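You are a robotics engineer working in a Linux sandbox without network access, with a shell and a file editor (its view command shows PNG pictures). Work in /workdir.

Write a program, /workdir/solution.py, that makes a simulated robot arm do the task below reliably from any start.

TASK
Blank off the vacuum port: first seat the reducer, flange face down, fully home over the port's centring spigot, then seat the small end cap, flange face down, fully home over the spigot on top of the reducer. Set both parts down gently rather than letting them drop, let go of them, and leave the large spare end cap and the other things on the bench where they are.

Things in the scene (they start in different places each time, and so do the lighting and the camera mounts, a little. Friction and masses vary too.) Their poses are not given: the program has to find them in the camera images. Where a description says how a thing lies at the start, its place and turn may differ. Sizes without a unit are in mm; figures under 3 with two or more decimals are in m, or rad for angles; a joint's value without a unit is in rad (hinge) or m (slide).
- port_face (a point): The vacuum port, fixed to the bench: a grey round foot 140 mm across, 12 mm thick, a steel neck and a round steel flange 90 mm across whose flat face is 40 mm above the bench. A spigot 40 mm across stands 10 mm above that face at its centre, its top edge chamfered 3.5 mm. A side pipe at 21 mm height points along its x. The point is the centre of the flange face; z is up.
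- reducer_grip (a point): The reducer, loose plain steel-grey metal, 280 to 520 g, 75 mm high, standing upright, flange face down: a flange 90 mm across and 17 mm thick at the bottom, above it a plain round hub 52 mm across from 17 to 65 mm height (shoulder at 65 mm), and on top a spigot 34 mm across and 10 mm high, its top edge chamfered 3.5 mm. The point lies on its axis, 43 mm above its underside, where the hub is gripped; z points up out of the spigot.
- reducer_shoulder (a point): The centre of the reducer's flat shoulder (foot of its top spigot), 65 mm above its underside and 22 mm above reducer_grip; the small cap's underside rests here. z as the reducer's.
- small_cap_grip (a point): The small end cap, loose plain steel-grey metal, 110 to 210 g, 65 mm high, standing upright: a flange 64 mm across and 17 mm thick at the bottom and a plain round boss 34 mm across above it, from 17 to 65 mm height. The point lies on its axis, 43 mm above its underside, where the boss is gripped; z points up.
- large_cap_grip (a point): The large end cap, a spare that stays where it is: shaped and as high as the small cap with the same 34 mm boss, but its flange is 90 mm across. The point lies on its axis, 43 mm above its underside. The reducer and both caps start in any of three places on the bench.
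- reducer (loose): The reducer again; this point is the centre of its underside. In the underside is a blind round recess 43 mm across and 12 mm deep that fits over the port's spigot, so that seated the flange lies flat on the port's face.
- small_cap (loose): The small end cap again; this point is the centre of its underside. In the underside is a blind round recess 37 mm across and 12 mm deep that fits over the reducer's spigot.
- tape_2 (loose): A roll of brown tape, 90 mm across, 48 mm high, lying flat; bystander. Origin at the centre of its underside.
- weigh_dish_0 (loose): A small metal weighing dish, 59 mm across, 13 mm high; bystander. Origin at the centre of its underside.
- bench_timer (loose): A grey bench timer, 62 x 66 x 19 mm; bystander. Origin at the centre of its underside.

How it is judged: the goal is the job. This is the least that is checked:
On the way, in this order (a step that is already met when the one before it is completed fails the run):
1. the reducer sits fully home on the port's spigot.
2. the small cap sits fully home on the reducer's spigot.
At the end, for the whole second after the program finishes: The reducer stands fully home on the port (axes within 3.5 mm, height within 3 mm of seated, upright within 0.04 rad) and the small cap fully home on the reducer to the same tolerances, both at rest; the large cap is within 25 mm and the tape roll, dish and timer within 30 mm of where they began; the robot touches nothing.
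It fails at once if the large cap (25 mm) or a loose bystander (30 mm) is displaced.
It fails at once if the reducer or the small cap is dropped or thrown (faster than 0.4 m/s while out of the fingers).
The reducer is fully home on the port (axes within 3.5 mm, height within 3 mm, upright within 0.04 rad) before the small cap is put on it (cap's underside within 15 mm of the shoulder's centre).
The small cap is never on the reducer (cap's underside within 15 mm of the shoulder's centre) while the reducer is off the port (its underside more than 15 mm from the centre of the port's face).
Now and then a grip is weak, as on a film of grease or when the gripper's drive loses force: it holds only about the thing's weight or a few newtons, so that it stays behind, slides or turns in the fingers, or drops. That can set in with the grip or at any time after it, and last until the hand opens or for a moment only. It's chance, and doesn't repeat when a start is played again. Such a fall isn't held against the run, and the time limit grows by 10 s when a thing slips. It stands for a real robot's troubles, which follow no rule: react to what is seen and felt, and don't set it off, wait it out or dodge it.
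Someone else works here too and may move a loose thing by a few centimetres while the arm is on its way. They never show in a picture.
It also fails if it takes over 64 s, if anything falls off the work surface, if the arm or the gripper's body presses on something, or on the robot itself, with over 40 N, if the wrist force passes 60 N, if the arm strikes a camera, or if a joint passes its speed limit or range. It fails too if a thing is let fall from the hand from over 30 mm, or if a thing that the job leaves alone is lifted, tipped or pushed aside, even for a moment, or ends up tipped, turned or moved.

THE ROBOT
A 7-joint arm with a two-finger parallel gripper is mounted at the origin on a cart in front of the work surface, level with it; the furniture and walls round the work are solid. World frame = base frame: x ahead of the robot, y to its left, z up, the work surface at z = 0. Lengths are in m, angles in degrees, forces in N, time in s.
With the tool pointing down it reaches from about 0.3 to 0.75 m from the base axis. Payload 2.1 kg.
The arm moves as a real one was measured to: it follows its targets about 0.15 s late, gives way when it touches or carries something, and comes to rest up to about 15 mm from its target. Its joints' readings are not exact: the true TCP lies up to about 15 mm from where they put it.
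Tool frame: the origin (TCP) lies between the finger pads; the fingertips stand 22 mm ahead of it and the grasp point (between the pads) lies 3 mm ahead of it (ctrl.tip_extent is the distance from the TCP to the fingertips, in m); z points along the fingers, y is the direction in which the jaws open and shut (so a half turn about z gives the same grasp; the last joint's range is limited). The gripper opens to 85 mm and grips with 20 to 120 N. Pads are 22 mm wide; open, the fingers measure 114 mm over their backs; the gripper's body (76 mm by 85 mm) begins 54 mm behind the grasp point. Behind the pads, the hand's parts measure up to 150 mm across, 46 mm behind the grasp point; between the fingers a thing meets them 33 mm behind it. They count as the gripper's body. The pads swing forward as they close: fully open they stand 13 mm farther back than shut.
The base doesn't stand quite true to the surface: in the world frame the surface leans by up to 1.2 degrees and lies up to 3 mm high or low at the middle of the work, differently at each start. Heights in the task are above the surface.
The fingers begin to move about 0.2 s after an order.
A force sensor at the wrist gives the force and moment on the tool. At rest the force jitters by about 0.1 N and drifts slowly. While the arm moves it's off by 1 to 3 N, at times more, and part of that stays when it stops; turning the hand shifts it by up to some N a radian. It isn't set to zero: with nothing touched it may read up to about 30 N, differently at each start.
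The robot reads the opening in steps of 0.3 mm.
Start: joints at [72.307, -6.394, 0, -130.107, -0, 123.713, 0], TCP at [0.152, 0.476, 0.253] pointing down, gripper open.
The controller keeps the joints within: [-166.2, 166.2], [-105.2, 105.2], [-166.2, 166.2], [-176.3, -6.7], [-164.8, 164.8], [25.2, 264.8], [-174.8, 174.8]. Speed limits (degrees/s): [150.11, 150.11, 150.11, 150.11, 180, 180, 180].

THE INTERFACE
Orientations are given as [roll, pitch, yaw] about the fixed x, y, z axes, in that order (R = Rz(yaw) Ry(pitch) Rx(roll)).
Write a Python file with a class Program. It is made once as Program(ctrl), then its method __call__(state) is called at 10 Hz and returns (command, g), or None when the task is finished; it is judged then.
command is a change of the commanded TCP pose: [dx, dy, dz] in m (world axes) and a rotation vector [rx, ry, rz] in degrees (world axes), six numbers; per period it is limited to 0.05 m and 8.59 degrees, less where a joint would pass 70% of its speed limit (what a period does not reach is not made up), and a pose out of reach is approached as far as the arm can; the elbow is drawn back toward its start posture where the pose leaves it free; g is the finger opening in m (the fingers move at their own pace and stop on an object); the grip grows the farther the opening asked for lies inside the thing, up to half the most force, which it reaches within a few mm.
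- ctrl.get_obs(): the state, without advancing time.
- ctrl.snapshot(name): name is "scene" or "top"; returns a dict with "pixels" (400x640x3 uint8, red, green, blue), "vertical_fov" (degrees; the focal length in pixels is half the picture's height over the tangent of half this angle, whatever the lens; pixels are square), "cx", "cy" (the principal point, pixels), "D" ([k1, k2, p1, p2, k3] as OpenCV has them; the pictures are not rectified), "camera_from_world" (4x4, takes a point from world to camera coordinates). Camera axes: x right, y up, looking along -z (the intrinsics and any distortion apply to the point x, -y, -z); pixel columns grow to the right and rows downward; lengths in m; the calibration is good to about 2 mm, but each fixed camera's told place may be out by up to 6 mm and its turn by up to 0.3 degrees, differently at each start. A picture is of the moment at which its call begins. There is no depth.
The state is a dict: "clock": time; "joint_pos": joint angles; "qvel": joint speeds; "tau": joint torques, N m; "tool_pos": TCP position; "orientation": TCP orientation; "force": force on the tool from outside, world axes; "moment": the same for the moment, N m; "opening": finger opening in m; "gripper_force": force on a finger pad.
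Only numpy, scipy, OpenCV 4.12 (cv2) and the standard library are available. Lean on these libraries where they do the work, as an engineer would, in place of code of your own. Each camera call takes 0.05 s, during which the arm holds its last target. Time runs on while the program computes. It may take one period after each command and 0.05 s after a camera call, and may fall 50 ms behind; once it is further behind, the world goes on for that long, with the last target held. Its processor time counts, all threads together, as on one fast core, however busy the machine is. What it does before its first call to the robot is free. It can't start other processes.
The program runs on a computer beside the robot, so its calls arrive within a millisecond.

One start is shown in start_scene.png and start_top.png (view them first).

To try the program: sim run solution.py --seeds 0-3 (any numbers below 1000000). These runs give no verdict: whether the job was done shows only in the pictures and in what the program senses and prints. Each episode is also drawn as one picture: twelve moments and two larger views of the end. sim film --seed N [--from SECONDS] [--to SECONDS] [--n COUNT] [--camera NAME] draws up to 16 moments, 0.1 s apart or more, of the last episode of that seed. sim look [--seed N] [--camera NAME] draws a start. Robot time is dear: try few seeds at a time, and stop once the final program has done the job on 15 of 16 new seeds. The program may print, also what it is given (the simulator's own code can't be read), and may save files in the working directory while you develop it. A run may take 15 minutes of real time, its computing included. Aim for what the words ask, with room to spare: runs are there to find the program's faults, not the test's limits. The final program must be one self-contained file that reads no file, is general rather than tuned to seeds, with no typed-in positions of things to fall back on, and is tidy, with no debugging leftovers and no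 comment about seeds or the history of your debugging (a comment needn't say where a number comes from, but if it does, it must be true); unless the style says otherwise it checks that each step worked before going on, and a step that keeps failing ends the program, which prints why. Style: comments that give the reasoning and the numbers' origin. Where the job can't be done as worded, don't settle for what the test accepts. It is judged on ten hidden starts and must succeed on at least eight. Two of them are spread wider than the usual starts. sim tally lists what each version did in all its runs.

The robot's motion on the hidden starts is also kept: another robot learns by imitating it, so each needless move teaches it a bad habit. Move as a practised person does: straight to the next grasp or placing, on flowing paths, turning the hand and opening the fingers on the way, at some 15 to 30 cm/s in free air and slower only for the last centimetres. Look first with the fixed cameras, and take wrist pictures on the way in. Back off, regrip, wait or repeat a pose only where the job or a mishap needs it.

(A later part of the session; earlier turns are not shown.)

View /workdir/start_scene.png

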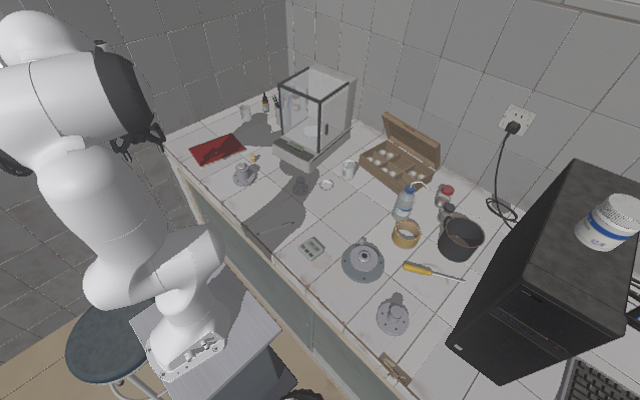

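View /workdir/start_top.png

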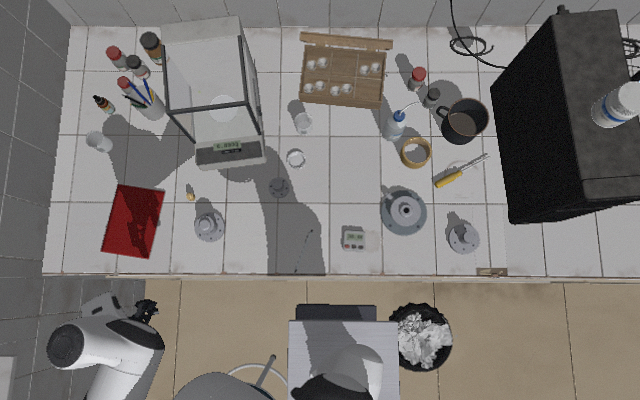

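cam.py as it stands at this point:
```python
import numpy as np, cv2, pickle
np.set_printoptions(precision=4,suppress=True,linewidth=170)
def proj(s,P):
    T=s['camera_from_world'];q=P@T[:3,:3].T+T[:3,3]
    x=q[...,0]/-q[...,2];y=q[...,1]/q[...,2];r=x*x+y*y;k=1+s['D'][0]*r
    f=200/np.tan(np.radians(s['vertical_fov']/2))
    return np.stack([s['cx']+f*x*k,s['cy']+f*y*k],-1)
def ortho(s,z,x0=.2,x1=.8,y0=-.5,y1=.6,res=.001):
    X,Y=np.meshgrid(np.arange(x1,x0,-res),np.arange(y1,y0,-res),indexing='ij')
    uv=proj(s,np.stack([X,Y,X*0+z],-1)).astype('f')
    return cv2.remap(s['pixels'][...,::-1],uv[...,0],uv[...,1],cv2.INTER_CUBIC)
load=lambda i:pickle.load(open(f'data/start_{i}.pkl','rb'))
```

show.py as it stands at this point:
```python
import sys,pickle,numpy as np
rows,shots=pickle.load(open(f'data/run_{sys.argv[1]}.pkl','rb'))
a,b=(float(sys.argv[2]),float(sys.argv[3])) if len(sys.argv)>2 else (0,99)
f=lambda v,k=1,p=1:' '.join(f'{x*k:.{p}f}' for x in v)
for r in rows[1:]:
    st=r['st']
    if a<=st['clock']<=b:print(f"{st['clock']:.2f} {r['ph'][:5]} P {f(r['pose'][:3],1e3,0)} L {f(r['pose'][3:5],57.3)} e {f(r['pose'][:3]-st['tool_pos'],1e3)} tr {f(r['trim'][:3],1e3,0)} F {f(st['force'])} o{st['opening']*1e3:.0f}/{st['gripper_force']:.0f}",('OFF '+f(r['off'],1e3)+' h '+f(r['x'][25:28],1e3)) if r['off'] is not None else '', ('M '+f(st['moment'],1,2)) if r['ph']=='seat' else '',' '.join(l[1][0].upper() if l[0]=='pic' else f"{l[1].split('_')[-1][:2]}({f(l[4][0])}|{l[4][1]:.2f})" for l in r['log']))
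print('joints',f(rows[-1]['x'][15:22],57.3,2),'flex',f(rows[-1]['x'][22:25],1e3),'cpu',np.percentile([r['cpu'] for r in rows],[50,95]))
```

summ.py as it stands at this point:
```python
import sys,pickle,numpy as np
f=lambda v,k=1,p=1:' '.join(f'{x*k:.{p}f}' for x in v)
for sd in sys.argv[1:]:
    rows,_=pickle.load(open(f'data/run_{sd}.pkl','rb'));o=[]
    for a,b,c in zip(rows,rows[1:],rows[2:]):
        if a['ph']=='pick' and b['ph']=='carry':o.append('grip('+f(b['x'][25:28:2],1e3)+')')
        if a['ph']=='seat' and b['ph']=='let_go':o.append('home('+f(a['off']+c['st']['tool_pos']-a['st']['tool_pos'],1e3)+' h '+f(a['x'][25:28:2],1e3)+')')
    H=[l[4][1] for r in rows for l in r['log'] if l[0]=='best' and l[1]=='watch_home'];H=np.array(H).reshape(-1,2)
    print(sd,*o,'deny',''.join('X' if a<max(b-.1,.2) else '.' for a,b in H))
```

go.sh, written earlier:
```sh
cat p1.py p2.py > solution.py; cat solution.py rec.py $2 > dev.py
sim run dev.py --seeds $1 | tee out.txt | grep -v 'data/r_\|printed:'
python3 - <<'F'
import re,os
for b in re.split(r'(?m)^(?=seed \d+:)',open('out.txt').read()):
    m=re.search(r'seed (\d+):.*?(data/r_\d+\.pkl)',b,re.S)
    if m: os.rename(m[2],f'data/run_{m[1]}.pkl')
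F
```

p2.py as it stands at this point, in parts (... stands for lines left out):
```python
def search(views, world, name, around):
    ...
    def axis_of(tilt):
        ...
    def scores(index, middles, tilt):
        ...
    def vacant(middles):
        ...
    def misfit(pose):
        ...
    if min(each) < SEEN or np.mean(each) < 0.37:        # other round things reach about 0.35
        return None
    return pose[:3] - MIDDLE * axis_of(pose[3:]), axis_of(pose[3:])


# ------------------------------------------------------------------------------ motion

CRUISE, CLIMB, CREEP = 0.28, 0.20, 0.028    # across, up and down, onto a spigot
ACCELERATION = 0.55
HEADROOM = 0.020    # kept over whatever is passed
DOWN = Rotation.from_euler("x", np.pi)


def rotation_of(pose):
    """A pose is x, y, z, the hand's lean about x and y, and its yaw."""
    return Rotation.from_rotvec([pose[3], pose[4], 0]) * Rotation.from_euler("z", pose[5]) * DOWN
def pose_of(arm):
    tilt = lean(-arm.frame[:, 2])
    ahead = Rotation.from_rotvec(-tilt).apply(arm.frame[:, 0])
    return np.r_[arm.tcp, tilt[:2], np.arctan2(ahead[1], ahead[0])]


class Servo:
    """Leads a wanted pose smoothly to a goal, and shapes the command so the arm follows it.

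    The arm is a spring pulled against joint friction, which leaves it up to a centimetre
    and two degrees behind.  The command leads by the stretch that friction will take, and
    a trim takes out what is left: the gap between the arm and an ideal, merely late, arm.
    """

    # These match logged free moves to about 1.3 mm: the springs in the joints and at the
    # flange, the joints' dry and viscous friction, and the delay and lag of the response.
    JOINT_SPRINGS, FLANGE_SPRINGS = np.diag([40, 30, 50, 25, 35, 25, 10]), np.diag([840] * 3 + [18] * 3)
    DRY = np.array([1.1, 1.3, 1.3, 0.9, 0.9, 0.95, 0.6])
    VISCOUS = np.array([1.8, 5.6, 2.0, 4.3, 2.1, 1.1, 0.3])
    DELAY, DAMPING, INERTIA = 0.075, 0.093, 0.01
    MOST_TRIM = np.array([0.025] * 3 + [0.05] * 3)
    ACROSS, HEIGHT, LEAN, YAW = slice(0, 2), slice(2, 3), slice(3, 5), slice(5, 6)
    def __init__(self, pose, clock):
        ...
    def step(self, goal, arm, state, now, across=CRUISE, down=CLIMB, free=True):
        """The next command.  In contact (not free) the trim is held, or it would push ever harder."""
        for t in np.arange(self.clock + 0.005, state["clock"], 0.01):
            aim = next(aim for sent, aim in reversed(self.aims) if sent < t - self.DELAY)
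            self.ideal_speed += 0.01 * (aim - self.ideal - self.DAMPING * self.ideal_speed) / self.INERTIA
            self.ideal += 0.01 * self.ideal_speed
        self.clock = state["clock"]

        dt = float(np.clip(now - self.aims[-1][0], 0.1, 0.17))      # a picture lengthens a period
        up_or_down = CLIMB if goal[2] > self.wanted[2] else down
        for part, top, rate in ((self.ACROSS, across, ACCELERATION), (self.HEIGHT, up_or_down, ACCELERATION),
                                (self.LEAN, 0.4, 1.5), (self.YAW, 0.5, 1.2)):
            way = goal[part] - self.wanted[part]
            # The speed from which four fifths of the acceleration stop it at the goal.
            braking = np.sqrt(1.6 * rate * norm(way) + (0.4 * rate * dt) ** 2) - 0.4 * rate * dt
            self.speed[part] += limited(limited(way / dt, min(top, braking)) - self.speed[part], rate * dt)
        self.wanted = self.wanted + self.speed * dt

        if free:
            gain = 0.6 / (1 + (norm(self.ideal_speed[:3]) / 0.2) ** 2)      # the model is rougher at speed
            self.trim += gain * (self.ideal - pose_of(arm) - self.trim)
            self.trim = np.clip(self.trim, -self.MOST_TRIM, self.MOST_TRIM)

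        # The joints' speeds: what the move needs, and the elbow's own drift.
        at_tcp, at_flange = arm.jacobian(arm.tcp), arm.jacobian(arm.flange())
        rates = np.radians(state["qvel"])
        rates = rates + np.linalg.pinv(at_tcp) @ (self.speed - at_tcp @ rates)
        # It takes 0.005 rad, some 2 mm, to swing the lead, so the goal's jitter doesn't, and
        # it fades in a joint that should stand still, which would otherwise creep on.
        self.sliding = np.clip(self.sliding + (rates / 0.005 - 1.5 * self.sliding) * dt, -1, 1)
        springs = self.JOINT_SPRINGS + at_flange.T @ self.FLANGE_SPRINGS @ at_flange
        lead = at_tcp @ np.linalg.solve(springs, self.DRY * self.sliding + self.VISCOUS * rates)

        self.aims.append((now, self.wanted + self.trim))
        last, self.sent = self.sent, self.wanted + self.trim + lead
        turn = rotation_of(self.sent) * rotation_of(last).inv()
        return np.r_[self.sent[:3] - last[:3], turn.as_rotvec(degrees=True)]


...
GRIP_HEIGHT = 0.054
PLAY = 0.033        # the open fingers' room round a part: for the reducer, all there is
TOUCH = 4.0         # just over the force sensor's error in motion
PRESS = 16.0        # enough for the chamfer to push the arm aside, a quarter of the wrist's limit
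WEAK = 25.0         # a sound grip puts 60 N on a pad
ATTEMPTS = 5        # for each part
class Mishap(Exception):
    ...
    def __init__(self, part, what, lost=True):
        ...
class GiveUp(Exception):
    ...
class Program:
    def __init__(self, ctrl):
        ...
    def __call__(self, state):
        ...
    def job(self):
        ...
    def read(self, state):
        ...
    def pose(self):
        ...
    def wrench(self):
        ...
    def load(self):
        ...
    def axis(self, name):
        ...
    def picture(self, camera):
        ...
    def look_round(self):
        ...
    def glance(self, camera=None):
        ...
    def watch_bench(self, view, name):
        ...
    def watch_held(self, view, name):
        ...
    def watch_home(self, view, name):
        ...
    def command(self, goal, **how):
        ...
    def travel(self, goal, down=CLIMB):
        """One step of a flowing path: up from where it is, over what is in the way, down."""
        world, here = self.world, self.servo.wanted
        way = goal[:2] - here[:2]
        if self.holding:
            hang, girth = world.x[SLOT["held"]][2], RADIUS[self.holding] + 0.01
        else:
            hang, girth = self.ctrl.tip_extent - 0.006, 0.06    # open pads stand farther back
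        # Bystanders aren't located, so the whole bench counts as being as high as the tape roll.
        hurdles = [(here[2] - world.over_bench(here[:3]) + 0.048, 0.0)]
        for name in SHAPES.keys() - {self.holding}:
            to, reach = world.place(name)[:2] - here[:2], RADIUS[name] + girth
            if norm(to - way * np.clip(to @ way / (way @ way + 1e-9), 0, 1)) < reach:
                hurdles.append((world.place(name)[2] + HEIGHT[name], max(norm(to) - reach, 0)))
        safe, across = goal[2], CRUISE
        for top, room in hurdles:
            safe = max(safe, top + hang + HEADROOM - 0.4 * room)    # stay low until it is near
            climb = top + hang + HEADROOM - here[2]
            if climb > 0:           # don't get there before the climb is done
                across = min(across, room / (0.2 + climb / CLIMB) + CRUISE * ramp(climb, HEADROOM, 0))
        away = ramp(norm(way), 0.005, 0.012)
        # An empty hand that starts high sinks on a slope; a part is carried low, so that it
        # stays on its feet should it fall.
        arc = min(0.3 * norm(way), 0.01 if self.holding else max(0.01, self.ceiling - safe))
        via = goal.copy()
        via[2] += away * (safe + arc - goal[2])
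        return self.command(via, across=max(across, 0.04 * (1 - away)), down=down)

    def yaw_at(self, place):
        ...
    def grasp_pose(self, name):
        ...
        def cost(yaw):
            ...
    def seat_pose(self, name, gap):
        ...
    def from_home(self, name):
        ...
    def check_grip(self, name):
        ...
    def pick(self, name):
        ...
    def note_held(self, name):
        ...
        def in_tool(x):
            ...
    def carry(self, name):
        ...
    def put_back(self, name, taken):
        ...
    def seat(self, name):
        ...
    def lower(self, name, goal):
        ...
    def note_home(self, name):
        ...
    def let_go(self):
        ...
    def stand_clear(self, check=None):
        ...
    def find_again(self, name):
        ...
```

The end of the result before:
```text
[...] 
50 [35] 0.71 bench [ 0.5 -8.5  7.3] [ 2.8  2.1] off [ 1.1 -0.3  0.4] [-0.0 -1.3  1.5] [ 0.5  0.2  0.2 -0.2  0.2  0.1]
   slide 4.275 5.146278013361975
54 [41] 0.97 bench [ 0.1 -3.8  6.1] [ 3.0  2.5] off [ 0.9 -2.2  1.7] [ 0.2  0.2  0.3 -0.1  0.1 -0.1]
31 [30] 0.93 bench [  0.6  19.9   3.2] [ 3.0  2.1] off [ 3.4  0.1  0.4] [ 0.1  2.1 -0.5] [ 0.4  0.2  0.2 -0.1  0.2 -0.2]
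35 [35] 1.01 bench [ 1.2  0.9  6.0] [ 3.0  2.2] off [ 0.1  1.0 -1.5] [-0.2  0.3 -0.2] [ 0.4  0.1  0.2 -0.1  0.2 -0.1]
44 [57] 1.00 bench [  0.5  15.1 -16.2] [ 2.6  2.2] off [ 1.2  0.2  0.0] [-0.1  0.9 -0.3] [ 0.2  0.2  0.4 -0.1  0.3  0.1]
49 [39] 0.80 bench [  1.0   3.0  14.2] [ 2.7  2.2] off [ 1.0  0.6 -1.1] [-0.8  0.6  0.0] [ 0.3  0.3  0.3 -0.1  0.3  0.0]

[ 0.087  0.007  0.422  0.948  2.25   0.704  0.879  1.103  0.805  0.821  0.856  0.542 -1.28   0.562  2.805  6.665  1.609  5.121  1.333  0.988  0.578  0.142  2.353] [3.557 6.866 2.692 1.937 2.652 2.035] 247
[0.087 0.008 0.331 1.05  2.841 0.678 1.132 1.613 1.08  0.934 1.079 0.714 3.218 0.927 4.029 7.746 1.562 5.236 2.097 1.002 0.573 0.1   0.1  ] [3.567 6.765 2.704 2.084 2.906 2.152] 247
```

```bash
cd /workdir; python3 - <<'E'
from cam import *
for sd in (31,35,44,49,50,54,58,25):
    rows,_=pickle.load(open(f'data/run_{sd}.pkl','rb'));T=np.array([r['trim'] for r in rows]);V=np.array([r['st']['qvel'] for r in rows]);Q=np.array([r['st']['joint_pos'] for r in rows])
    print(sd,abs(T).max(0),abs(V).max(0).round(),Q.min(0).round(),Q.max(0).round())
E
python3 show.py 31 0 8.5 | cut -c1-110
```

```text
31 [0.0132 0.025  0.0047 0.0264 0.0229 0.0311] [50. 64. 32. 49. 71. 29. 66.] [ -15.  -48.  -60. -163.  -27.  117.  -90.] [  72.   34.   12. -114.   33.  151.    5.]
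35 [0.007  0.0061 0.0131 0.0106 0.0228 0.0381] [21. 33. 18. 21. 11. 31. 32.] [  -4.   -6.  -25. -141.   -4.  124.  -55.] [  72.   23.    7. -123.    8.  152.    0.]
44 [0.0034 0.0086 0.0108 0.0158 0.0136 0.0302] [26. 40. 25. 44. 32. 31. 42.] [   7.  -28.  -38. -160.  -16.  124.  -52.] [  72.   36.    5. -103.   12.  157.    4.]
49 [0.0053 0.0089 0.0102 0.02   0.0212 0.0304] [30. 50. 32. 36. 62. 31. 61.] [  10.  -42.  -52. -169.  -25.  124.  -69.] [  72.   27.   10. -117.   17.  157.    4.]
50 [0.0077 0.0102 0.0099 0.0229 0.0195 0.0371] [34. 48. 33. 38. 62. 32. 60.] [  -4.  -49.  -56. -169.  -28.  118.  -71.] [  72.   23.   13. -109.   22.  154.    5.]
54 [0.0073 0.0079 0.0088 0.0248 0.0148 0.0336] [23. 35. 18. 36. 11. 33. 36.] [  -5.   -6.  -25. -144.   -5.  124.  -52.] [  72.   27.   14. -110.   11.  154.    3.]
58 [0.0074 0.0099 0.0073 0.022  0.0059 0.0382] [24. 28. 13. 25. 11. 28. 30.] [ -15.   -6.  -14. -134.   -1.  124.  -55.] [  72.   35.    6. -104.   10.  143.   -0.]
25 [0.0089 0.0104 0.013  0.0168 0.0128 0.0406] [24. 29. 14. 23. 12. 31. 35.] [ -13.   -6.  -19. -136.   -2.  123.  -53.] [  72.   24.    2. -111.    9.  149.    0.]
0.69 pick P 147 476 249 L -0.5 0.2 e -4.6 -0.1 -2.1 tr 4 -0 2 F -5.6 -2.0 1.0 o85/0   S co(2.9 -9.0|0.08) ha(-
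0.84 pick P 156 467 246 L -0.4 -0.9 e -4.7 0.1 -2.5 tr 4 -2 3 F -6.3 -1.1 0.6 o85/0   T co(-1.0 0.4|0.51) be(-
0.99 pick P 169 441 247 L -0.3 -1.3 e -4.3 0.2 -2.3 tr 3 -3 4 F -5.4 -0.8 1.9 o85/0   S co(-0.7 -9.5|0.11) ha(
1.14 pick P 185 403 251 L 0.1 -1.3 e -3.9 0.8 -1.8 tr 2 -3 4 F -5.1 -2.0 1.5 o85/0   S co(9.4 -2.3|0.23) ha(-0
1.29 pick P 200 360 254 L 0.9 -1.5 e -3.6 0.9 -1.7 tr 2 -3 3 F -5.8 -3.6 0.0 o85/0   T co(0.0 0.1|0.60) be(0.0
1.44 pick P 214 320 254 L 1.4 -1.5 e -2.6 0.8 -1.9 tr 1 -3 3 F -5.3 -2.6 0.4 o85/0   S co(2.8 -0.8|0.50) ha(0.
1.59 pick P 225 277 254 L 0.6 -1.1 e -2.6 0.8 -1.8 tr 1 -3 2 F -5.5 -4.3 -0.5 o85/0   S co(0.4 -0.4|0.45) ha(-
1.74 pick P 238 237 254 L 0.2 -1.1 e -3.0 1.2 -1.9 tr 1 -2 2 F -4.2 -4.1 2.0 o85/0   T co(-0.5 1.4|0.58) be(0.
1.89 pick P 253 198 254 L 0.1 -1.1 e -2.8 1.8 -1.5 tr 1 -1 1 F -5.0 -2.2 0.4 o85/0   S co(-0.2 -0.5|0.38) ha(-
2.04 pick P 267 160 254 L 0.2 -1.2 e -2.6 2.2 -1.0 tr 1 -1 0 F -4.3 -3.4 -0.1 o85/0   S co(-0.4 -0.4|0.45) ha(
2.19 pick P 281 121 254 L 0.4 -1.3 e -2.4 2.6 -0.9 tr 1 -1 -0 F -5.7 -3.3 -0.3 o85/0   T co(-0.1 0.2|0.69) be(
2.34 pick P 295 83 250 L 0.4 -1.4 e -2.1 3.0 -0.5 tr 2 -1 -1 F -5.4 -2.9 2.0 o85/0   S co(0.0 -0.3|0.56) ha(0.
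2.49 pick P 309 45 240 L 0.9 -1.6 e -1.7 3.5 -0.3 tr 2 -1 -1 F -5.6 -2.9 0.1 o85/0   S co(-0.1 0.0|0.54) ha(0.
2.64 pick P 323 10 224 L 1.2 -2.0 e -1.4 3.7 -0.2 tr 2 -2 -1 F -5.7 -2.4 0.3 o85/0   T co(0.1 -0.2|0.71) be(-0
2.79 pick P 339 -26 210 L 1.0 -1.8 e -1.1 4.1 -0.4 tr 2 -3 -1 F -5.4 -3.4 -0.5 o85/0   S co(-0.2 0.4|0.57) ha(
2.94 pick P 357 -68 199 L 0.6 -1.5 e -0.5 4.4 -0.4 tr 2 -4 -1 F -4.8 -4.2 0.4 o85/0   S co(0.1 0.3|0.60) ha(0.
3.09 pick P 373 -112 186 L -0.5 -1.2 e 0.2 4.7 -0.4 tr 1 -4 -1 F -4.3 -3.0 0.2 o85/0   T co(0.1 -0.6|0.73) be(
3.24 pick P 385 -153 172 L -0.4 -0.8 e 0.7 4.8 -0.5 tr 1 -4 -0 F -5.9 -3.5 2.2 o85/0   S co(-0.2 0.0|0.77) ha(
3.39 pick P 397 -189 160 L 1.1 -0.6 e 1.3 4.7 -0.3 tr 1 -5 -0 F -6.2 -4.6 -0.5 o85/0   S co(0.1 -0.3|0.53) ha(
3.54 pick P 410 -217 148 L 2.1 -0.3 e 2.3 5.1 -0.7 tr 2 -8 0 F -5.3 -3.4 -0.5 o85/0   T co(-0.3 -0.9|0.58)
3.69 pick P 426 -248 141 L 1.5 -0.6 e 2.6 5.1 -1.4 tr 2 -12 -1 F -5.5 -2.4 0.7 o85/0   S co(0.2 0.4|0.65) ha(0
3.84 pick P 440 -295 141 L -1.5 0.5 e 3.1 5.2 -2.0 tr 2 -14 -2 F -5.4 -3.2 0.1 o85/0   S co(0.1 0.3|0.46) ha(0
3.99 pick P 451 -341 143 L -2.5 1.5 e 3.6 5.4 -2.5 tr 3 -15 -2 F -4.8 -5.1 1.7 o85/0   T co(-0.3 -0.2|0.37)
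4.14 pick P 463 -367 135 L -1.5 0.9 e 4.1 5.9 -2.7 tr 4 -17 -2 F -5.4 -3.8 0.2 o85/0   S co(0.3 0.7|0.28) ha(0
4.29 pick P 473 -376 116 L -0.1 0.2 e 4.0 6.0 -2.9 tr 4 -20 -1 F -4.5 -3.6 0.8 o85/0   S co(0.2 0.9|0.42) ha(0
4.44 pick P 477 -378 92 L 0.9 -1.0 e 3.9 6.1 -3.0 tr 4 -21 0 F -5.0 -3.7 0.7 o85/0   T co(-0.4 -0.2|0.28)
4.59 pick P 475 -377 72 L 0.9 -1.6 e 3.8 6.1 -3.2 tr 4 -22 1 F -5.5 -2.6 -0.6 o85/0   S co(0.2 0.3|0.65) ha(0.
4.74 pick P 474 -376 63 L 0.8 -1.9 e 3.6 6.1 -3.2 tr 4 -23 1 F -4.7 -2.7 -0.2 o85/0   S co(0.1 0.1|0.71) ha(-0
4.89 pick P 475 -376 58 L 0.8 -2.2 e 3.6 6.1 -3.2 tr 4 -23 1 F -4.8 -2.1 0.9 o85/0   T co(-0.5 -0.3|0.28)
5.04 pick P 474 -377 55 L 0.7 -1.8 e 3.6 6.1 -3.2 tr 4 -23 1 F -5.1 -2.6 0.2 o85/0   
5.14 pick P 474 -377 54 L 0.5 -1.5 e 3.6 6.1 -3.2 tr 4 -23 1 F -5.0 -2.9 0.6 o85/0   
5.24 pick P 473 -378 53 L 0.4 -1.4 e 3.6 6.1 -3.2 tr 4 -23 1 F -5.2 -3.4 0.6 o73/0   
5.34 pick P 474 -378 53 L 0.3 -1.4 e 3.6 6.2 -3.2 tr 4 -23 1 F -5.0 -3.2 0.7 o59/0   
5.44 pick P 474 -379 55 L 0.2 -1.5 e 3.7 6.2 -3.2 tr 4 -23 1 F -4.3 -3.8 -2.4 o49/64   
5.54 carry P 473 -378 54 L 0.4 -1.5 e 3.4 6.0 -3.0 tr 5 -24 0 F -4.6 -3.1 -1.6 o49/65 OFF -38.4 -418.2 -41.5 h
5.69 carry P 473 -378 54 L 0.4 -1.5 e 3.3 5.9 -2.9 tr 5 -24 0 F -4.7 -3.6 -2.1 o49/65 OFF -38.4 -418.2 -41.6 h
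5.84 carry P 473 -377 58 L 0.5 -1.2 e 3.4 5.9 -2.9 tr 6 -25 3 F -5.2 -3.0 -5.9 o49/65 OFF -38.8 -417.4 -37.5 h
5.99 carry P 473 -378 80 L 0.5 -1.0 e 3.5 6.1 -2.8 tr 6 -25 5 F -6.1 -3.3 -4.4 o49/65 OFF -38.5 -417.5 -16.1 h
6.14 carry P 475 -377 113 L 0.8 -1.5 e 3.9 6.2 -2.8 tr 6 -25 4 F -5.1 -2.4 -3.4 o49/65 OFF -36.5 -416.3 17.1 h
6.29 carry P 476 -368 137 L 1.0 -1.8 e 4.0 6.1 -2.7 tr 5 -25 3 F -5.1 -5.1 -2.7 o49/65 OFF -34.8 -407.4 40.7 h
6.44 carry P 477 -343 139 L 0.8 -1.3 e 3.8 6.2 -2.2 tr 6 -25 2 F -5.5 -2.5 -3.3 o49/65 OFF -34.6 -382.6 42.7 h
6.59 carry P 479 -306 132 L 0.2 -0.7 e 3.1 6.0 -2.1 tr 6 -25 3 F -6.5 -2.6 -4.9 o49/65 OFF -33.0 -345.7 35.6 h
6.74 carry P 485 -261 130 L -0.3 -0.6 e 3.2 6.1 -2.6 tr 6 -25 3 F -5.0 -0.3 -5.5 o49/65 OFF -28.0 -301.5 33.6 
6.89 carry P 488 -218 133 L -0.4 -0.8 e 2.5 6.1 -2.5 tr 6 -25 3 F -4.7 -1.9 -4.0 o49/65 OFF -24.5 -258.5 36.5 
7.04 carry P 490 -177 135 L -0.3 -1.1 e 1.9 5.9 -2.4 tr 7 -25 3 F -5.2 -0.6 -5.2 o49/65 OFF -22.3 -217.7 38.4 
7.19 carry P 493 -136 134 L -0.1 -1.3 e 1.6 5.9 -2.5 tr 7 -25 3 F -4.5 -1.0 -3.6 o49/65 OFF -19.2 -175.9 38.2 
7.34 carry P 496 -94 134 L -0.0 -1.4 e 1.0 5.7 -2.7 tr 8 -25 3 F -5.1 -2.0 -4.2 o49/65 OFF -15.3 -133.8 37.7 h
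7.49 carry P 500 -52 134 L 0.1 -1.5 e 0.4 5.7 -2.2 tr 8 -25 2 F -5.3 -0.1 -4.3 o49/65 OFF -11.3 -92.1 37.9 h 1
7.64 carry P 503 -13 135 L 0.3 -1.6 e 0.2 5.8 -2.3 tr 9 -25 3 F -3.6 -1.3 -2.6 o49/65 OFF -8.1 -52.3 38.9 h 1.
7.79 carry P 504 17 136 L 0.4 -1.7 e 0.0 5.7 -2.2 tr 11 -25 3 F -4.9 -1.3 -4.8 o49/65 OFF -7.6 -22.4 39.7 h 1.
7.94 carry P 505 34 136 L 0.4 -1.8 e -0.4 5.7 -2.2 tr 13 -25 2 F -4.9 -1.7 -3.3 o49/65 OFF -6.1 -5.8 39.7 h 1.
8.09 carry P 509 41 128 L 0.4 -1.9 e -0.3 5.8 -2.2 tr 13 -25 2 F -5.3 -2.3 -3.2 o49/65 OFF -2.2 1.7 31.8 h 1.1
8.24 seat P 511 42 116 L 0.3 -1.7 e -0.4 5.7 -2.3 tr 13 -25 3 F -4.8 -2.7 -4.6 o49/65 OFF -0.7 2.1 19.6 h 1.1 
8.39 seat P 512 42 110 L 0.3 -1.5 e -0.4 5.7 -2.3 tr 13 -25 5 F -5.2 -2.8 -4.9 o49/65 OFF 0.1 2.0 13.7 h 1.1 -
8.49 seat P 513 42 110 L 0.3 -1.5 e -0.4 5.7 -2.3 tr 13 -25 5 F -5.4 -2.5 -3.9 o49/65 OFF 0.9 1.8 13.2 h 1.1 -
joints 0.35 0.17 0.22 -0.08 0.19 -0.18 -0.00 flex 1.1 0.4 0.7 cpu [0.03111293 0.10938067]
```

```bash
cd /workdir; python3 - <<'E'
def rep(a,b):
    global s
    assert a in s,a
    s=s.replace(a,b)
s=open('p2.py').read()
rep('''        turn = rotation_of(self.sent)''','''        # What the controller cuts off a step over 50 mm is lost, so it is kept for the next one.
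        self.sent[:3] = last[:3] + limited(self.sent[:3] - last[:3], 0.048)
        turn = rotation_of(self.sent)''')
rep("MOST_TRIM = np.array([0.025] * 3 + [0.05] * 3)","MOST_TRIM = np.array([0.05] * 3 + [0.08] * 3)       # a few times what it comes to")
rep("= 0.28, 0.20, 0.028","= 0.26, 0.20, 0.028")
rep("HEADROOM = 0.020 ","INNERMOST = 0.38    # nearer the base the elbow and wrist fold up and have to whirl\nHEADROOM = 0.020 ")
rep('''        return self.command(via,''','''        inner, nearest = min(INNERMOST, norm(goal[:2])), -here[:2] @ way / (way @ way + 1e-9)
        if 0 < nearest < 1 and norm(here[:2] + nearest * way) < inner:     # skirt the base on a tangent
            side = np.sign(here[0] * way[1] - here[1] * way[0])
            heading = np.arctan2(-here[1], -here[0]) - side * np.arcsin(min(inner / norm(here[:2]), 1))
            via[:2] = here[:2] + norm(way) * np.array([np.cos(heading), np.sin(heading)])
        return self.command(via,''')
open('p2.py','w').write(s)
E
sed -n '/^# -* motion/,$p' p2.py; bash go.sh 31,50,100,101 | grep -v drawn; python3 summ.py 31 50 100 101
```

```text
# ------------------------------------------------------------------------------ motion

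CRUISE, CLIMB, CREEP = 0.26, 0.20, 0.028    # across, up and down, onto a spigot
ACCELERATION = 0.55
INNERMOST = 0.38    # nearer the base the elbow and wrist fold up and have to whirl
HEADROOM = 0.020    # kept over whatever is passed
DOWN = Rotation.from_euler("x", np.pi)


def rotation_of(pose):
    """A pose is x, y, z, the hand's lean about x and y, and its yaw."""
    return Rotation.from_rotvec([pose[3], pose[4], 0]) * Rotation.from_euler("z", pose[5]) * DOWN


def pose_of(arm):
    tilt = lean(-arm.frame[:, 2])
    ahead = Rotation.from_rotvec(-tilt).apply(arm.frame[:, 0])
    return np.r_[arm.tcp, tilt[:2], np.arctan2(ahead[1], ahead[0])]


class Servo:
    """Leads a wanted pose smoothly to a goal, and shapes the command so the arm follows it.

    The arm is a spring pulled against joint friction, which leaves it up to a centimetre
    and two degrees behind.  The command leads by the stretch that friction will take, and
    a trim takes out what is left: the gap between the arm and an ideal, merely late, arm.
    """

    # These match logged free moves to about 1.3 mm: the springs in the joints and at the
    # flange, the joints' dry and viscous friction, and the delay and lag of the response.
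    JOINT_SPRINGS, FLANGE_SPRINGS = np.diag([40, 30, 50, 25, 35, 25, 10]), np.diag([840] * 3 + [18] * 3)
    DRY = np.array([1.1, 1.3, 1.3, 0.9, 0.9, 0.95, 0.6])
    VISCOUS = np.array([1.8, 5.6, 2.0, 4.3, 2.1, 1.1, 0.3])
    DELAY, DAMPING, INERTIA = 0.075, 0.093, 0.01
    MOST_TRIM = np.array([0.05] * 3 + [0.08] * 3)       # a few times what it comes to
    ACROSS, HEIGHT, LEAN, YAW = slice(0, 2), slice(2, 3), slice(3, 5), slice(5, 6)

    def __init__(self, pose, clock):
        self.wanted, self.speed, self.trim = pose.copy(), np.zeros(6), np.zeros(6)
        self.ideal, self.ideal_speed = pose.copy(), np.zeros(6)
        self.sliding = np.zeros(7)      # the way each joint is being driven, -1 to 1
        self.clock, self.sent, self.aims = clock, pose.copy(), [(-np.inf, pose.copy())]

    def step(self, goal, arm, state, now, across=CRUISE, down=CLIMB, free=True):
        """The next command.  In contact (not free) the trim is held, or it would push ever harder."""
        for t in np.arange(self.clock + 0.005, state["clock"], 0.01):
            aim = next(aim for sent, aim in reversed(self.aims) if sent < t - self.DELAY)
            self.ideal_speed += 0.01 * (aim - self.ideal - self.DAMPING * self.ideal_speed) / self.INERTIA
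            self.ideal += 0.01 * self.ideal_speed
        self.clock = state["clock"]

        dt = float(np.clip(now - self.aims[-1][0], 0.1, 0.17))      # a picture lengthens a period
        up_or_down = CLIMB if goal[2] > self.wanted[2] else down
        for part, top, rate in ((self.ACROSS, across, ACCELERATION), (self.HEIGHT, up_or_down, ACCELERATION),
                                (self.LEAN, 0.4, 1.5), (self.YAW, 0.5, 1.2)):
            way = goal[part] - self.wanted[part]
            # The speed from which four fifths of the acceleration stop it at the goal.
            braking = np.sqrt(1.6 * rate * norm(way) + (0.4 * rate * dt) ** 2) - 0.4 * rate * dt
            self.speed[part] += limited(limited(way / dt, min(top, braking)) - self.speed[part], rate * dt)
        self.wanted = self.wanted + self.speed * dt

        if free:
            gain = 0.6 / (1 + (norm(self.ideal_speed[:3]) / 0.2) ** 2)      # the model is rougher at speed
            self.trim += gain * (self.ideal - pose_of(arm) - self.trim)
            self.trim = np.clip(self.trim, -self.MOST_TRIM, self.MOST_TRIM)

        # The joints' speeds: what the move needs, and the elbow's own drift.
        at_tcp, at_flange = arm.jacobian(arm.tcp), arm.jacobian(arm.flange())
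        rates = np.radians(state["qvel"])
        rates = rates + np.linalg.pinv(at_tcp) @ (self.speed - at_tcp @ rates)
        # It takes 0.005 rad, some 2 mm, to swing the lead, so the goal's jitter doesn't, and
        # it fades in a joint that should stand still, which would otherwise creep on.
        self.sliding = np.clip(self.sliding + (rates / 0.005 - 1.5 * self.sliding) * dt, -1, 1)
        springs = self.JOINT_SPRINGS + at_flange.T @ self.FLANGE_SPRINGS @ at_flange
        lead = at_tcp @ np.linalg.solve(springs, self.DRY * self.sliding + self.VISCOUS * rates)

        self.aims.append((now, self.wanted + self.trim))
        last, self.sent = self.sent, self.wanted + self.trim + lead
        # What the controller cuts off a step over 50 mm is lost, so it is kept for the next one.
        self.sent[:3] = last[:3] + limited(self.sent[:3] - last[:3], 0.048)
        turn = rotation_of(self.sent) * rotation_of(last).inv()
        return np.r_[self.sent[:3] - last[:3], turn.as_rotvec(degrees=True)]


# -------------------------------------------------------------------------------- task

# The TCP is held 54 mm above a part's underside.  The fingertips then clear the flange by
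# over 15 mm, and the reducer's top stays 9 mm short of the palm.
GRIP_HEIGHT = 0.054
PLAY = 0.033        # the open fingers' room round a part: for the reducer, all there is
TOUCH = 4.0         # just over the force sensor's error in motion
PRESS = 16.0        # enough for the chamfer to push the arm aside, a quarter of the wrist's limit
WEAK = 25.0         # a sound grip puts 60 N on a pad
ATTEMPTS = 5        # for each part


class Mishap(Exception):
    """A step went wrong and the part has to be taken again; if lost, found again first."""

    def __init__(self, part, what, lost=True):
        super().__init__(f"The {part} {what}.")
        self.part, self.lost = part, lost


class GiveUp(Exception):
    """The job can't be finished."""


class Program:
    def __init__(self, ctrl):
        cv2.setNumThreads(1)        # all threads' time counts, so more of them gain nothing
        self.ctrl, self.world, self.script = ctrl, World(), self.job()
        self.state = self.servo = self.furniture = self.scene_eye = None
        self.opening = 0.085
        self.holding = None
        self.grip_tilt = 0.0        # of the held part about the jaws' axis, which they don't square
        self.askew = {}             # the axes of parts that don't stand on the bench
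        self.strayed = {}           # parts seen once at a new place, not yet confirmed
        self.home = {}              # the seated parts, and how many pictures in a row deny it
        self.free = None            # what the force sensor read last with nothing touched
        self.last_known = {}        # where to look for a part after a mishap
        self.ceiling = None         # the height from which the empty hand sets out
        self.pictures = 0

    def __call__(self, state):
        self.read(state)
        try:
            return next(self.script, None)
        except GiveUp as reason:
            print(f"Stopped: {reason}.")
            return None

    def job(self):
        self.look_round()
        self.servo = Servo(self.pose(), self.state["clock"])
        self.ceiling = self.pose()[2]
        mishaps = {REDUCER: 0, CAP: 0}
        while True:
            try:
                for name in (REDUCER, CAP):
                    if name not in self.home:
                        yield from self.pick(name)
                        yield from self.carry(name)
                        yield from self.seat(name)
                        yield from self.let_go()
                yield from self.stand_clear(check=CAP)
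                print("Both parts are home.")
                return
            except Mishap as mishap:
                print(mishap)
                self.home.pop(mishap.part, None)
                mishaps[mishap.part] += 1
                last = mishaps[mishap.part] == ATTEMPTS
                if mishap.lost or last:
                    yield from self.let_go()
                    yield from self.stand_clear()
                if last:
                    raise GiveUp(f"the {mishap.part} could not be seated in {ATTEMPTS} attempts") from None
                if mishap.lost:
                    yield from self.find_again(mishap.part)

    # --- sensing

    def read(self, state):
        self.state = state
        self.world.read_joints(state["joint_pos"])

    def pose(self):
        return pose_of(self.world.arm())

    def wrench(self):
        return np.r_[self.state["force"], self.state["moment"]]

    def load(self):
        return self.wrench() - self.free

    def axis(self, name):
        return self.askew.get(name, self.world.normal())

    def picture(self, camera):
        self.read(self.ctrl.get_obs())
        return Picture(camera, self.ctrl.snapshot(camera), self.world, self.state["opening"])

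    def look_round(self):
        for _ in range(3):
            views = [self.picture("top"), self.picture("scene")]
            found = survey(*views)
            if found:
                break
        else:
            raise GiveUp("the port and the three parts are not all to be seen")
        self.furniture, self.scene_eye = furniture(views[0]), views[1].camera.eye
        for name, pixels in found.items():
            for view in views:
                self.world.see_thing(view, name, pixels[view.name], 0.2)
            self.world.stand_on_bench(name)
        # The bench's slope decides how high a part taken from it is over its seat, and four
        # things nearly in a row don't tell it well enough.
        views = [Picture(view.name, view.shot, self.world, self.opening) for view in views]
        for place, pixels in bench_marks(views):
            self.world.see_mark(views, place, pixels)

    def glance(self, camera=None):
        """Take a picture on the way, every third from the top, and find the robot in it."""
        self.pictures += 1
        view, world = self.picture(camera or ("scene" if self.pictures % 3 else "top")), self.world
        marks = [(view.find_cover, lambda x: world.arm(x).cover, 0.45, 0.8)]
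        if view.name == "scene":
            marks.append((view.find_hand, lambda x: world.on_tool(-0.05 * UP, x), 0.35, 0.5))
        # The noise given is well above the scatter, as like pictures repeat like errors.
        drawn = world.x.copy()
        for find, point, least, noise in marks:
            shift, score = find(10)
            if score > least:
                world.see(view, point, ("joints", "flex"), view.camera.project(point(drawn)) + shift, noise)
        return view

    def watch_bench(self, view, name):
        """Follow a standing part, which someone may move by a few centimetres."""
        world, base = self.world, self.world.place(name)
        edges = view.outline(name, base, world.normal())
        if edges is None or name in self.askew:
            return
        middle = base + MIDDLE * world.normal()
        slope, moves = view.camera.slope(middle)[:, :2], grid(0.075, 0.0025)
        for other in SHAPES.keys() - {name}:
            moves = moves[norm(moves + (base - world.place(other))[:2]) > RADIUS[other] + 0.015]
        patch = Patch(view.pixels, edges[0], 0.08 * norm(slope).max(), thin_edges)
        shift, here = patch.best(*edges, grid(0.003, 0.001) @ slope.T)

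        # Judge the best place anywhere near by the outline as it shows there.
        move = np.append(np.linalg.solve(slope, patch.best(*edges, moves @ slope.T)[0]), 0)
        moved = view.outline(name, base + move, world.normal()) if norm(move) > 0.006 else None
        rest, there = patch.best(*moved, grid(1, 0.5)) if moved else (None, 0.0)
        before = self.strayed.pop(name, None)
        if there > max(SEEN, here + 0.1):
            if before is None or norm(move - before) > 0.006:
                self.strayed[name] = move
                return
            world.doubt(name, 0.1)
            world.see_thing(view, name, view.camera.project(middle + move) + rest, 0.4)
            world.stand_on_bench(name)
        elif here > SEEN:
            world.see_thing(view, name, view.camera.project(middle) + shift, 0.7)

    def watch_held(self, view, name):
        """Measure where the part sits in the fingers; a weak grip lets it slide along them."""
        world, axis = self.world, -view.arm.frame @ [np.sin(self.grip_tilt), 0, np.cos(self.grip_tilt)]
        base = world.held()
        edges = view.outline(name, base, axis) if view.name == "scene" else None
        middle, seat = base + MIDDLE * axis, world.face(SEAT_OF[name])
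        # In front of its seat, which is of the same steel and shape, the edges get mixed up.
        if edges is None or norm(view.camera.project(base) - view.camera.project(seat)) < 22:
            return
        patch, down = Patch(view.pixels, edges[0], 12, thin_edges), -view.camera.slope(middle) @ axis
        shift, score = patch.best(*edges, grid(0.5, 0.5))

        # A slide has to show at the flange's lower rim too: where the flange is evenly shaded,
        # the outline's upper rim would settle on that edge and pass for a slide of 17 mm.
        slides = np.arange(0, 0.035, 0.002)[:, None, None] * down + grid(0.5, 0.5)
        slid, slid_score = patch.best(*edges, slides.reshape(-1, 2))
        depth = edges[0] @ down / norm(down)
        rim = [part[depth > depth.max() - 0.012 * norm(down)] for part in edges]
        (was, now), (rim_was, rim_now) = (patch.scores(*part, np.array([[0, 0], slid])) for part in (edges, rim))
        if slid @ down > 0.8 * norm(down) and now > max(SEEN, was + 0.1) and rim_now > max(0.4, rim_was):
            shift, score = slid, slid_score
            world.doubt("held", [0.0005, 0, 0.02])
        if score > SEEN:
            world.see(view, lambda x: world.held(x, MIDDLE), ("joints", "flex", "held"),
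                      view.camera.project(middle) + shift, 0.5)

    def watch_home(self, view, name):
        """Check that a released part stays home.

        In the arm's shadow it has few edges, so a picture only denies it if the outline
        fits clearly better elsewhere or hardly at all, and it takes three in a row.
        """
        world, seat = self.world, self.world.face(SEAT_OF[name])
        edges = view.outline(name, seat, world.normal())
        if edges is None:
            return
        patch, pixel = Patch(view.pixels, edges[0], 8, thin_edges), norm(seat - view.camera.eye) / view.camera.focal
        shift, here = patch.best(*edges, grid(0.001, 0.0005) / pixel)
        there = patch.best(*edges, grid(7, 0.6))[1]
        self.home[name] = self.home[name] + 1 if here < max(there - 0.1, 0.2) else 0
        if self.home[name] == 3:
            raise Mishap(name, "is not home after its release")
        if here > 0.45:
            world.see_thing(view, name, view.camera.project(seat + MIDDLE * world.normal()) + shift, 0.5)

    # --- moving

    def command(self, goal, **how):
        now = self.ctrl.get_obs()["clock"]
        return self.servo.step(goal, self.world.arm(), self.state, now, **how), self.opening
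< truncated lines 296-312 >
...p, room in hurdles:
            safe = max(safe, top + hang + HEADROOM - 0.4 * room)    # stay low until it is near
            climb = top + hang + HEADROOM - here[2]
            if climb > 0:           # don't get there before the climb is done
                across = min(across, room / (0.2 + climb / CLIMB) + CRUISE * ramp(climb, HEADROOM, 0))
        away = ramp(norm(way), 0.005, 0.012)
        # An empty hand that starts high sinks on a slope; a part is carried low, so that it
        # stays on its feet should it fall.
        arc = min(0.3 * norm(way), 0.01 if self.holding else max(0.01, self.ceiling - safe))
        via = goal.copy()
        via[2] += away * (safe + arc - goal[2])
        inner, nearest = min(INNERMOST, norm(goal[:2])), -here[:2] @ way / (way @ way + 1e-9)
        if 0 < nearest < 1 and norm(here[:2] + nearest * way) < inner:     # skirt the base on a tangent
            side = np.sign(here[0] * way[1] - here[1] * way[0])
            heading = np.arctan2(-here[1], -here[0]) - side * np.arcsin(min(inner / norm(here[:2]), 1))
            via[:2] = here[:2] + norm(way) * np.array([np.cos(heading), np.sin(heading)])
        return self.command(via, across=max(across, 0.04 * (1 - away)), down=down)

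    def yaw_at(self, place):
        """The yaw that shows the scene camera the part between the two fingers."""
        return float(np.clip(np.arctan2(*(place - self.scene_eye)[1::-1]), 0.35, 1.0))

    def grasp_pose(self, name):
        world, axis, base = self.world, self.axis(name), self.world.place(name)

        def cost(yaw):
            """Turn from the best view only as far as it takes to keep the hand off neighbours."""
            jaws = np.array([-np.sin(yaw), np.cos(yaw)]) * [[1], [-1]]
            backs = base[:2] + (self.opening / 2 + 0.015) * jaws
            room = min(norm(backs - world.place(other)[:2]).min() - SHAPES[other][1][0]
                       for other in SHAPES.keys() - {name})
            # Higher up, the knuckles stand out, and so does a bracket 45 degrees round the wrist.
            bracket = 0.09 * np.array([np.cos(yaw - np.pi / 4), np.sin(yaw - np.pi / 4)])
            widest = base[:2] + np.vstack([(self.opening / 2 + 0.033) * jaws, bracket])
            room = norm(widest[:, None] - self.furniture).min(initial=room)
            return max(0.04 - room, 0) + 0.01 * abs(yaw - self.yaw_at(base))

        yaw = min(self.yaw_at(base) + np.linspace(-0.9, 0.9, 13), key=cost)
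        return np.r_[base + GRIP_HEIGHT * axis, lean(axis)[:2], yaw]

    def seat_pose(self, name, gap):
        """The pose that puts the held part square over its seat, a gap above home."""
        world, home = self.world, self.world.face(SEAT_OF[name])
        pose = np.r_[home + gap * world.normal(), lean(world.normal())[:2], self.yaw_at(home)]
        pose[3:5] -= self.grip_tilt * rotation_of(pose).apply([0, 1, 0])[:2]
        pose[:3] -= rotation_of(pose).apply(world.x[SLOT["held"]])
        return pose

    def from_home(self, name):
        return self.world.held() - self.world.face(SEAT_OF[name])

    def check_grip(self, name):
        self.last_known[name] = self.world.held()
        if self.state["opening"] < WIDTH[name] - 0.004:
            self.holding = None
            raise Mishap(name, "has slipped out of the fingers")

    # --- the steps of the job

    def pick(self, name):
        world, self.free, deadline = self.world, self.wrench(), self.state["clock"] + 12
        self.opening = WIDTH[name] + PLAY
        while True:
            view = self.glance("scene" if self.strayed else None)
            for part in (name, SPARE, CAP)[:3 if name == REDUCER else 2]:
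                if norm(world.place(part) - world.place(name)) < 0.17:      # itself and neighbours
                    self.watch_bench(view, part)
            if name == CAP:
                self.watch_home(view, REDUCER)
            goal, axis = self.grasp_pose(name), self.axis(name)
            off, self.last_known[name] = self.pose() - goal, world.place(name)
            # The fingers start 0.2 s late, so they are told to close as the hand arrives.
            if norm(off[:2]) < 0.005 and abs(off[2]) < 0.007 and name not in self.strayed:
                break
            if self.state["clock"] > deadline:
                raise Mishap(name, "could not be reached")
            if off[2] > 0.045 or norm(off[:2]) > 0.1:
                self.free = self.wrench()
            elif self.load()[2] > 12:
                raise Mishap(name, "was not clear for the fingers")
            above = self.servo.wanted[2] - goal[2]
            goal[:2] += axis[:2] / axis[2] * np.clip(above, 0, 0.04)        # come in along its axis
            if name in self.strayed:
                goal[2] += min(above, 0.06)
            yield self.travel(goal, down=0.03 + 2.0 * max(above, 0))

        self.opening = WIDTH[name] - 0.008      # far enough inside for the full grip
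        for _ in range(15):
            before = self.state["opening"]
            yield self.command(goal, free=False)
            if self.state["opening"] < WIDTH[name] + 0.003 and before - self.state["opening"] < 0.002:
                break
        if abs(self.state["opening"] - WIDTH[name]) > 0.003:
            raise Mishap(name, "was not caught squarely")
        self.note_held(name)

    def note_held(self, name):
        world, axis = self.world, self.axis(name)

        def in_tool(x):
            """The jaws centre the part between them and leave its other two coordinates."""
            arm = world.arm(x)
            return (x[SLOT[name]] - arm.tcp) @ arm.frame * [1, 0, 1]

        world.define("held", in_tool, (name, "joints", "flex"), [0.001, 0.0003, 0.0005])
        self.holding, self.grip_tilt = name, np.arcsin(-axis @ world.arm().frame[:, 0])

    def carry(self, name):
        """Bring the part to just over its spigot, without stopping if it is in line by then."""
        taken, hang, deadline = self.pose(), self.world.x[SLOT["held"]][2], self.state["clock"] + 7
        while True:
            self.watch_held(self.glance(), name)
            self.check_grip(name)
            # Later on the seat is the nearest place known to be free, so then it is best to go on.
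            if norm((self.servo.wanted - taken)[:2]) < 0.015 and (
                    self.state["gripper_force"] < WEAK or self.world.x[SLOT["held"]][2] > hang + 0.012):
                yield from self.put_back(name, taken)
                raise Mishap(name, "was gripped too weakly", lost=False)
            off, goal = self.from_home(name), self.seat_pose(name, SPIGOT + 0.002)
            if off[2] > 0.035 or norm(off[:2]) > 0.015:
                self.free = self.wrench()
            if self.load()[2] > TOUCH + 2:      # early, if the part has slid in the fingers unseen
                return
            if self.servo.wanted[2] < goal[2] + 0.007 and norm(off[:2]) < 0.0032:
                return
            if self.state["clock"] > deadline:
                return
            yield self.travel(goal, down=CREEP + 2.5 * max(self.servo.wanted[2] - goal[2] - 0.012, 0))

    def put_back(self, name, taken):
        """Set the part down where it was taken, and open the fingers."""
        self.free = self.wrench()
        for _ in range(25):
            self.check_grip(name)
            if self.pose()[2] < taken[2] + 0.002 and self.servo.speed[2] <= 0 or self.load()[2] > 2 * TOUCH:
                break
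            yield self.command(taken, down=CREEP + 2.0 * max(self.servo.wanted[2] - taken[2], 0))
        self.world.doubt(name, [0.003, 0.003, 0])
        yield from self.let_go()

    def seat(self, name):
        """Lower the part, and while it lands on top of the spigot, step it toward home.

        Where it stops tells which: home is 10 mm lower, and the height is good to about 3 mm.
        """
        goal = self.seat_pose(name, 0)
        for steps_left in (3, 2, 1, 0):
            load = yield from self.lower(name, goal)
            if load is None:
                self.note_home(name)
                return
            if self.from_home(name)[2] > SPIGOT + 0.005:
                raise Mishap(name, "has slid in the fingers, so only a look can tell if it is home")
            if not steps_left:
                raise Mishap(name, "would not go over its spigot")

            # The recess's rim rests on the spigot on the side to which the part must go, at
            # least 5 mm.  The moment about the part's underside tells which side that is; the
            # sensor's own, going by logged contacts, is about the origin of joint 7.
            moment = load[3:] + np.cross(self.world.arm().origins[6] - self.world.held(), load[:3])
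            aim = self.from_home(name) + np.append(limited(np.array([-moment[1], moment[0]]), 0.006), 0.004)
            goal = self.seat_pose(name, 0) + np.r_[aim, 0, 0, 0]
            for period in range(12):
                self.check_grip(name)
                if period > 5 and norm((self.from_home(name) - aim)[:2]) < 0.0015:
                    break
                yield self.command(goal, free=period > 2)

    def lower(self, name, goal):
        """Creep down until the part is stopped.  Returns None if that is home, else the load."""
        gap, stuck = self.from_home(name)[2], []
        for _ in range(40):
            self.check_grip(name)
            load, before, gap = self.load(), gap, self.from_home(name)[2]
            if gap > SPIGOT + 0.003 and norm(load[:3]) < TOUCH:
                self.free = self.free + 0.4 * load
            stopped = load[2] > TOUCH and before - gap < 0.0008
            # Weak fingers can't push: they slide on down the part once it stands.
            if gap < 0.0055 and stopped or gap < -0.005 and self.state["gripper_force"] < WEAK:
                return None
            stuck = stuck + [load] if stopped else []
            if len(stuck) == 7:
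                return np.mean(stuck[-3:], 0)
            goal[2] = self.servo.wanted[2] - 0.1 * CREEP * np.clip(1 - load[2] / PRESS, -0.5, 1)
            yield self.command(goal, free=gap > SPIGOT - 0.002 and load[2] < TOUCH / 2)
        raise Mishap(name, "did not come to rest on its seat")

    def note_home(self, name):
        """Being home ties the hand to the seat, and the part to both, within the play."""
        world, seat = self.world, SEAT_OF[name]
        if abs(self.from_home(name)[2]) > 0.003:        # more than the estimate errs: it has slid
            world.doubt("held", [0, 0, 0.02])
        world.define(name, lambda x: world.face(seat, x), [seat], [0.0009, 0.0009, 0.0001])
        world.measure(lambda x: world.held(x) - x[SLOT[name]], ("joints", "flex", "held", name), 0, 0.0008)
        self.home[name] = 0

    def let_go(self):
        """Stop pushing, and open the fingers until they are well off the part."""
        name, self.holding, goal = self.holding, None, self.pose()
        self.opening = WIDTH[name] + PLAY if name else 0.085
        # The height at which the fingertips are 20 mm over this part, or over any on the bench.
        self.ceiling = goal[2] + 0.055 if name else goal[2] - self.world.over_bench(goal[:3]) + 0.11
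        if not name:
            goal = self.servo.wanted.copy()
        for _ in range(10):
            if self.state["opening"] > self.opening - 0.025:
                break
            yield self.command(goal, free=False)

    def stand_clear(self, check=None):
        """Rise off the part and come to rest, which takes five periods with their pictures."""
        goal = self.servo.wanted.copy()
        goal[2] = max(goal[2], self.ceiling)
        for period in range(5):
            view = self.glance("scene")
            if check and period:
                self.watch_home(view, check)
            yield self.command(goal)

    def find_again(self, name):
        """Locate a part after a mishap.  It may even have ended up home."""
        world, around = self.world, self.last_known[name]
        base, view = world.place(name), self.picture("scene")
        edges = view.outline(name, base, world.normal())
        if edges and abs(world.over_bench(base)) < 0.003:      # most often it has just stayed behind
            shift, score = Patch(view.pixels, edges[0], 6, thin_edges).best(*edges, grid(5, 0.6))
            if score > SEEN + 0.07:
                self.askew.pop(name, None)
                world.doubt(name, 0.02)
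                world.see_thing(view, name, view.camera.project(base + MIDDLE * world.normal()) + shift, 0.3)
                world.stand_on_bench(name)
                return

        # It takes both cameras, so swing the arm aside, away from the scene camera.
        bearing = np.arctan2(around[1], around[0]) + 0.6
        aside = np.array([0.45 * np.cos(bearing), 0.45 * np.sin(bearing), 0.2, 0, 0, self.servo.wanted[5]])
        while norm((self.servo.wanted - aside)[:3]) > 0.002:
            self.glance()
            yield self.travel(aside)
        found = search([self.picture("top"), self.picture("scene")], world, name, around)
        if found is None:
            raise GiveUp(f"the {name} has fallen over or out of sight")
        base, axis = found
        world.define(name, lambda x: base, [name], 0.0015)
        self.askew[name] = axis
        if abs(world.over_bench(base)) < 0.004 and norm(axis - world.normal()) < 0.1:
            del self.askew[name]
            world.stand_on_bench(name)
        if norm(base - world.face(SEAT_OF[name])) < 0.004:      # a miss is 5 mm aside and higher
            self.home[name] = 0
seed 31: ran (18.6 s, 0.45 s of it while the program computed)
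  peaks (forces smoothed over 0.04 s; joint_speed as a share of its limit): {'wrist_N': 7.89, 'joint_speed': 0.4}; upsets: ['reducer was moved 18 mm at 3.7 s']
    Both parts are home.
seed 50: ran (20.75 s, 0.55 s of it while the program computed)
  peaks (forces smoothed over 0.04 s; joint_speed as a share of its limit): {'wrist_N': 11.75, 'joint_speed': 0.35}
    Both parts are home.
seed 100: ran (17.87 s, 0.78 s of it while the program computed)
  peaks (forces smoothed over 0.04 s; joint_speed as a share of its limit): {'wrist_N': 10.44, 'joint_speed': 0.22}
    Both parts are home.
seed 101: ran (20.96 s, 0.31 s of it while the program computed)
  peaks (forces smoothed over 0.04 s; joint_speed as a share of its limit): {'wrist_N': 7.11, 'joint_speed': 0.38}
    The small cap was gripped too weakly.
    Both parts are home.
4 run
31 grip(1.6 53.5) home(2.3 -0.3 0.8 h 1.7 54.8) grip(-1.1 53.1) home(0.0 -0.1 -0.4 h -1.5 52.5) deny ..................
50 grip(2.8 52.2) home(0.6 -1.1 0.8 h 2.9 52.6) grip(3.1 58.4) home(-1.8 0.7 2.6 h 0.3 58.6) deny ........................
100 grip(-0.5 53.7) home(-1.3 -0.3 -0.2 h -0.1 53.1) grip(-1.0 53.8) home(-1.9 0.0 0.4 h -1.2 52.0) deny .....................
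101 grip(1.2 52.8) home(2.0 0.4 -0.8 h 2.4 60.2) grip(-3.6 52.8) grip(-2.8 56.7) home(-1.7 1.0 0.3 h -2.8 56.6) deny ..................
```

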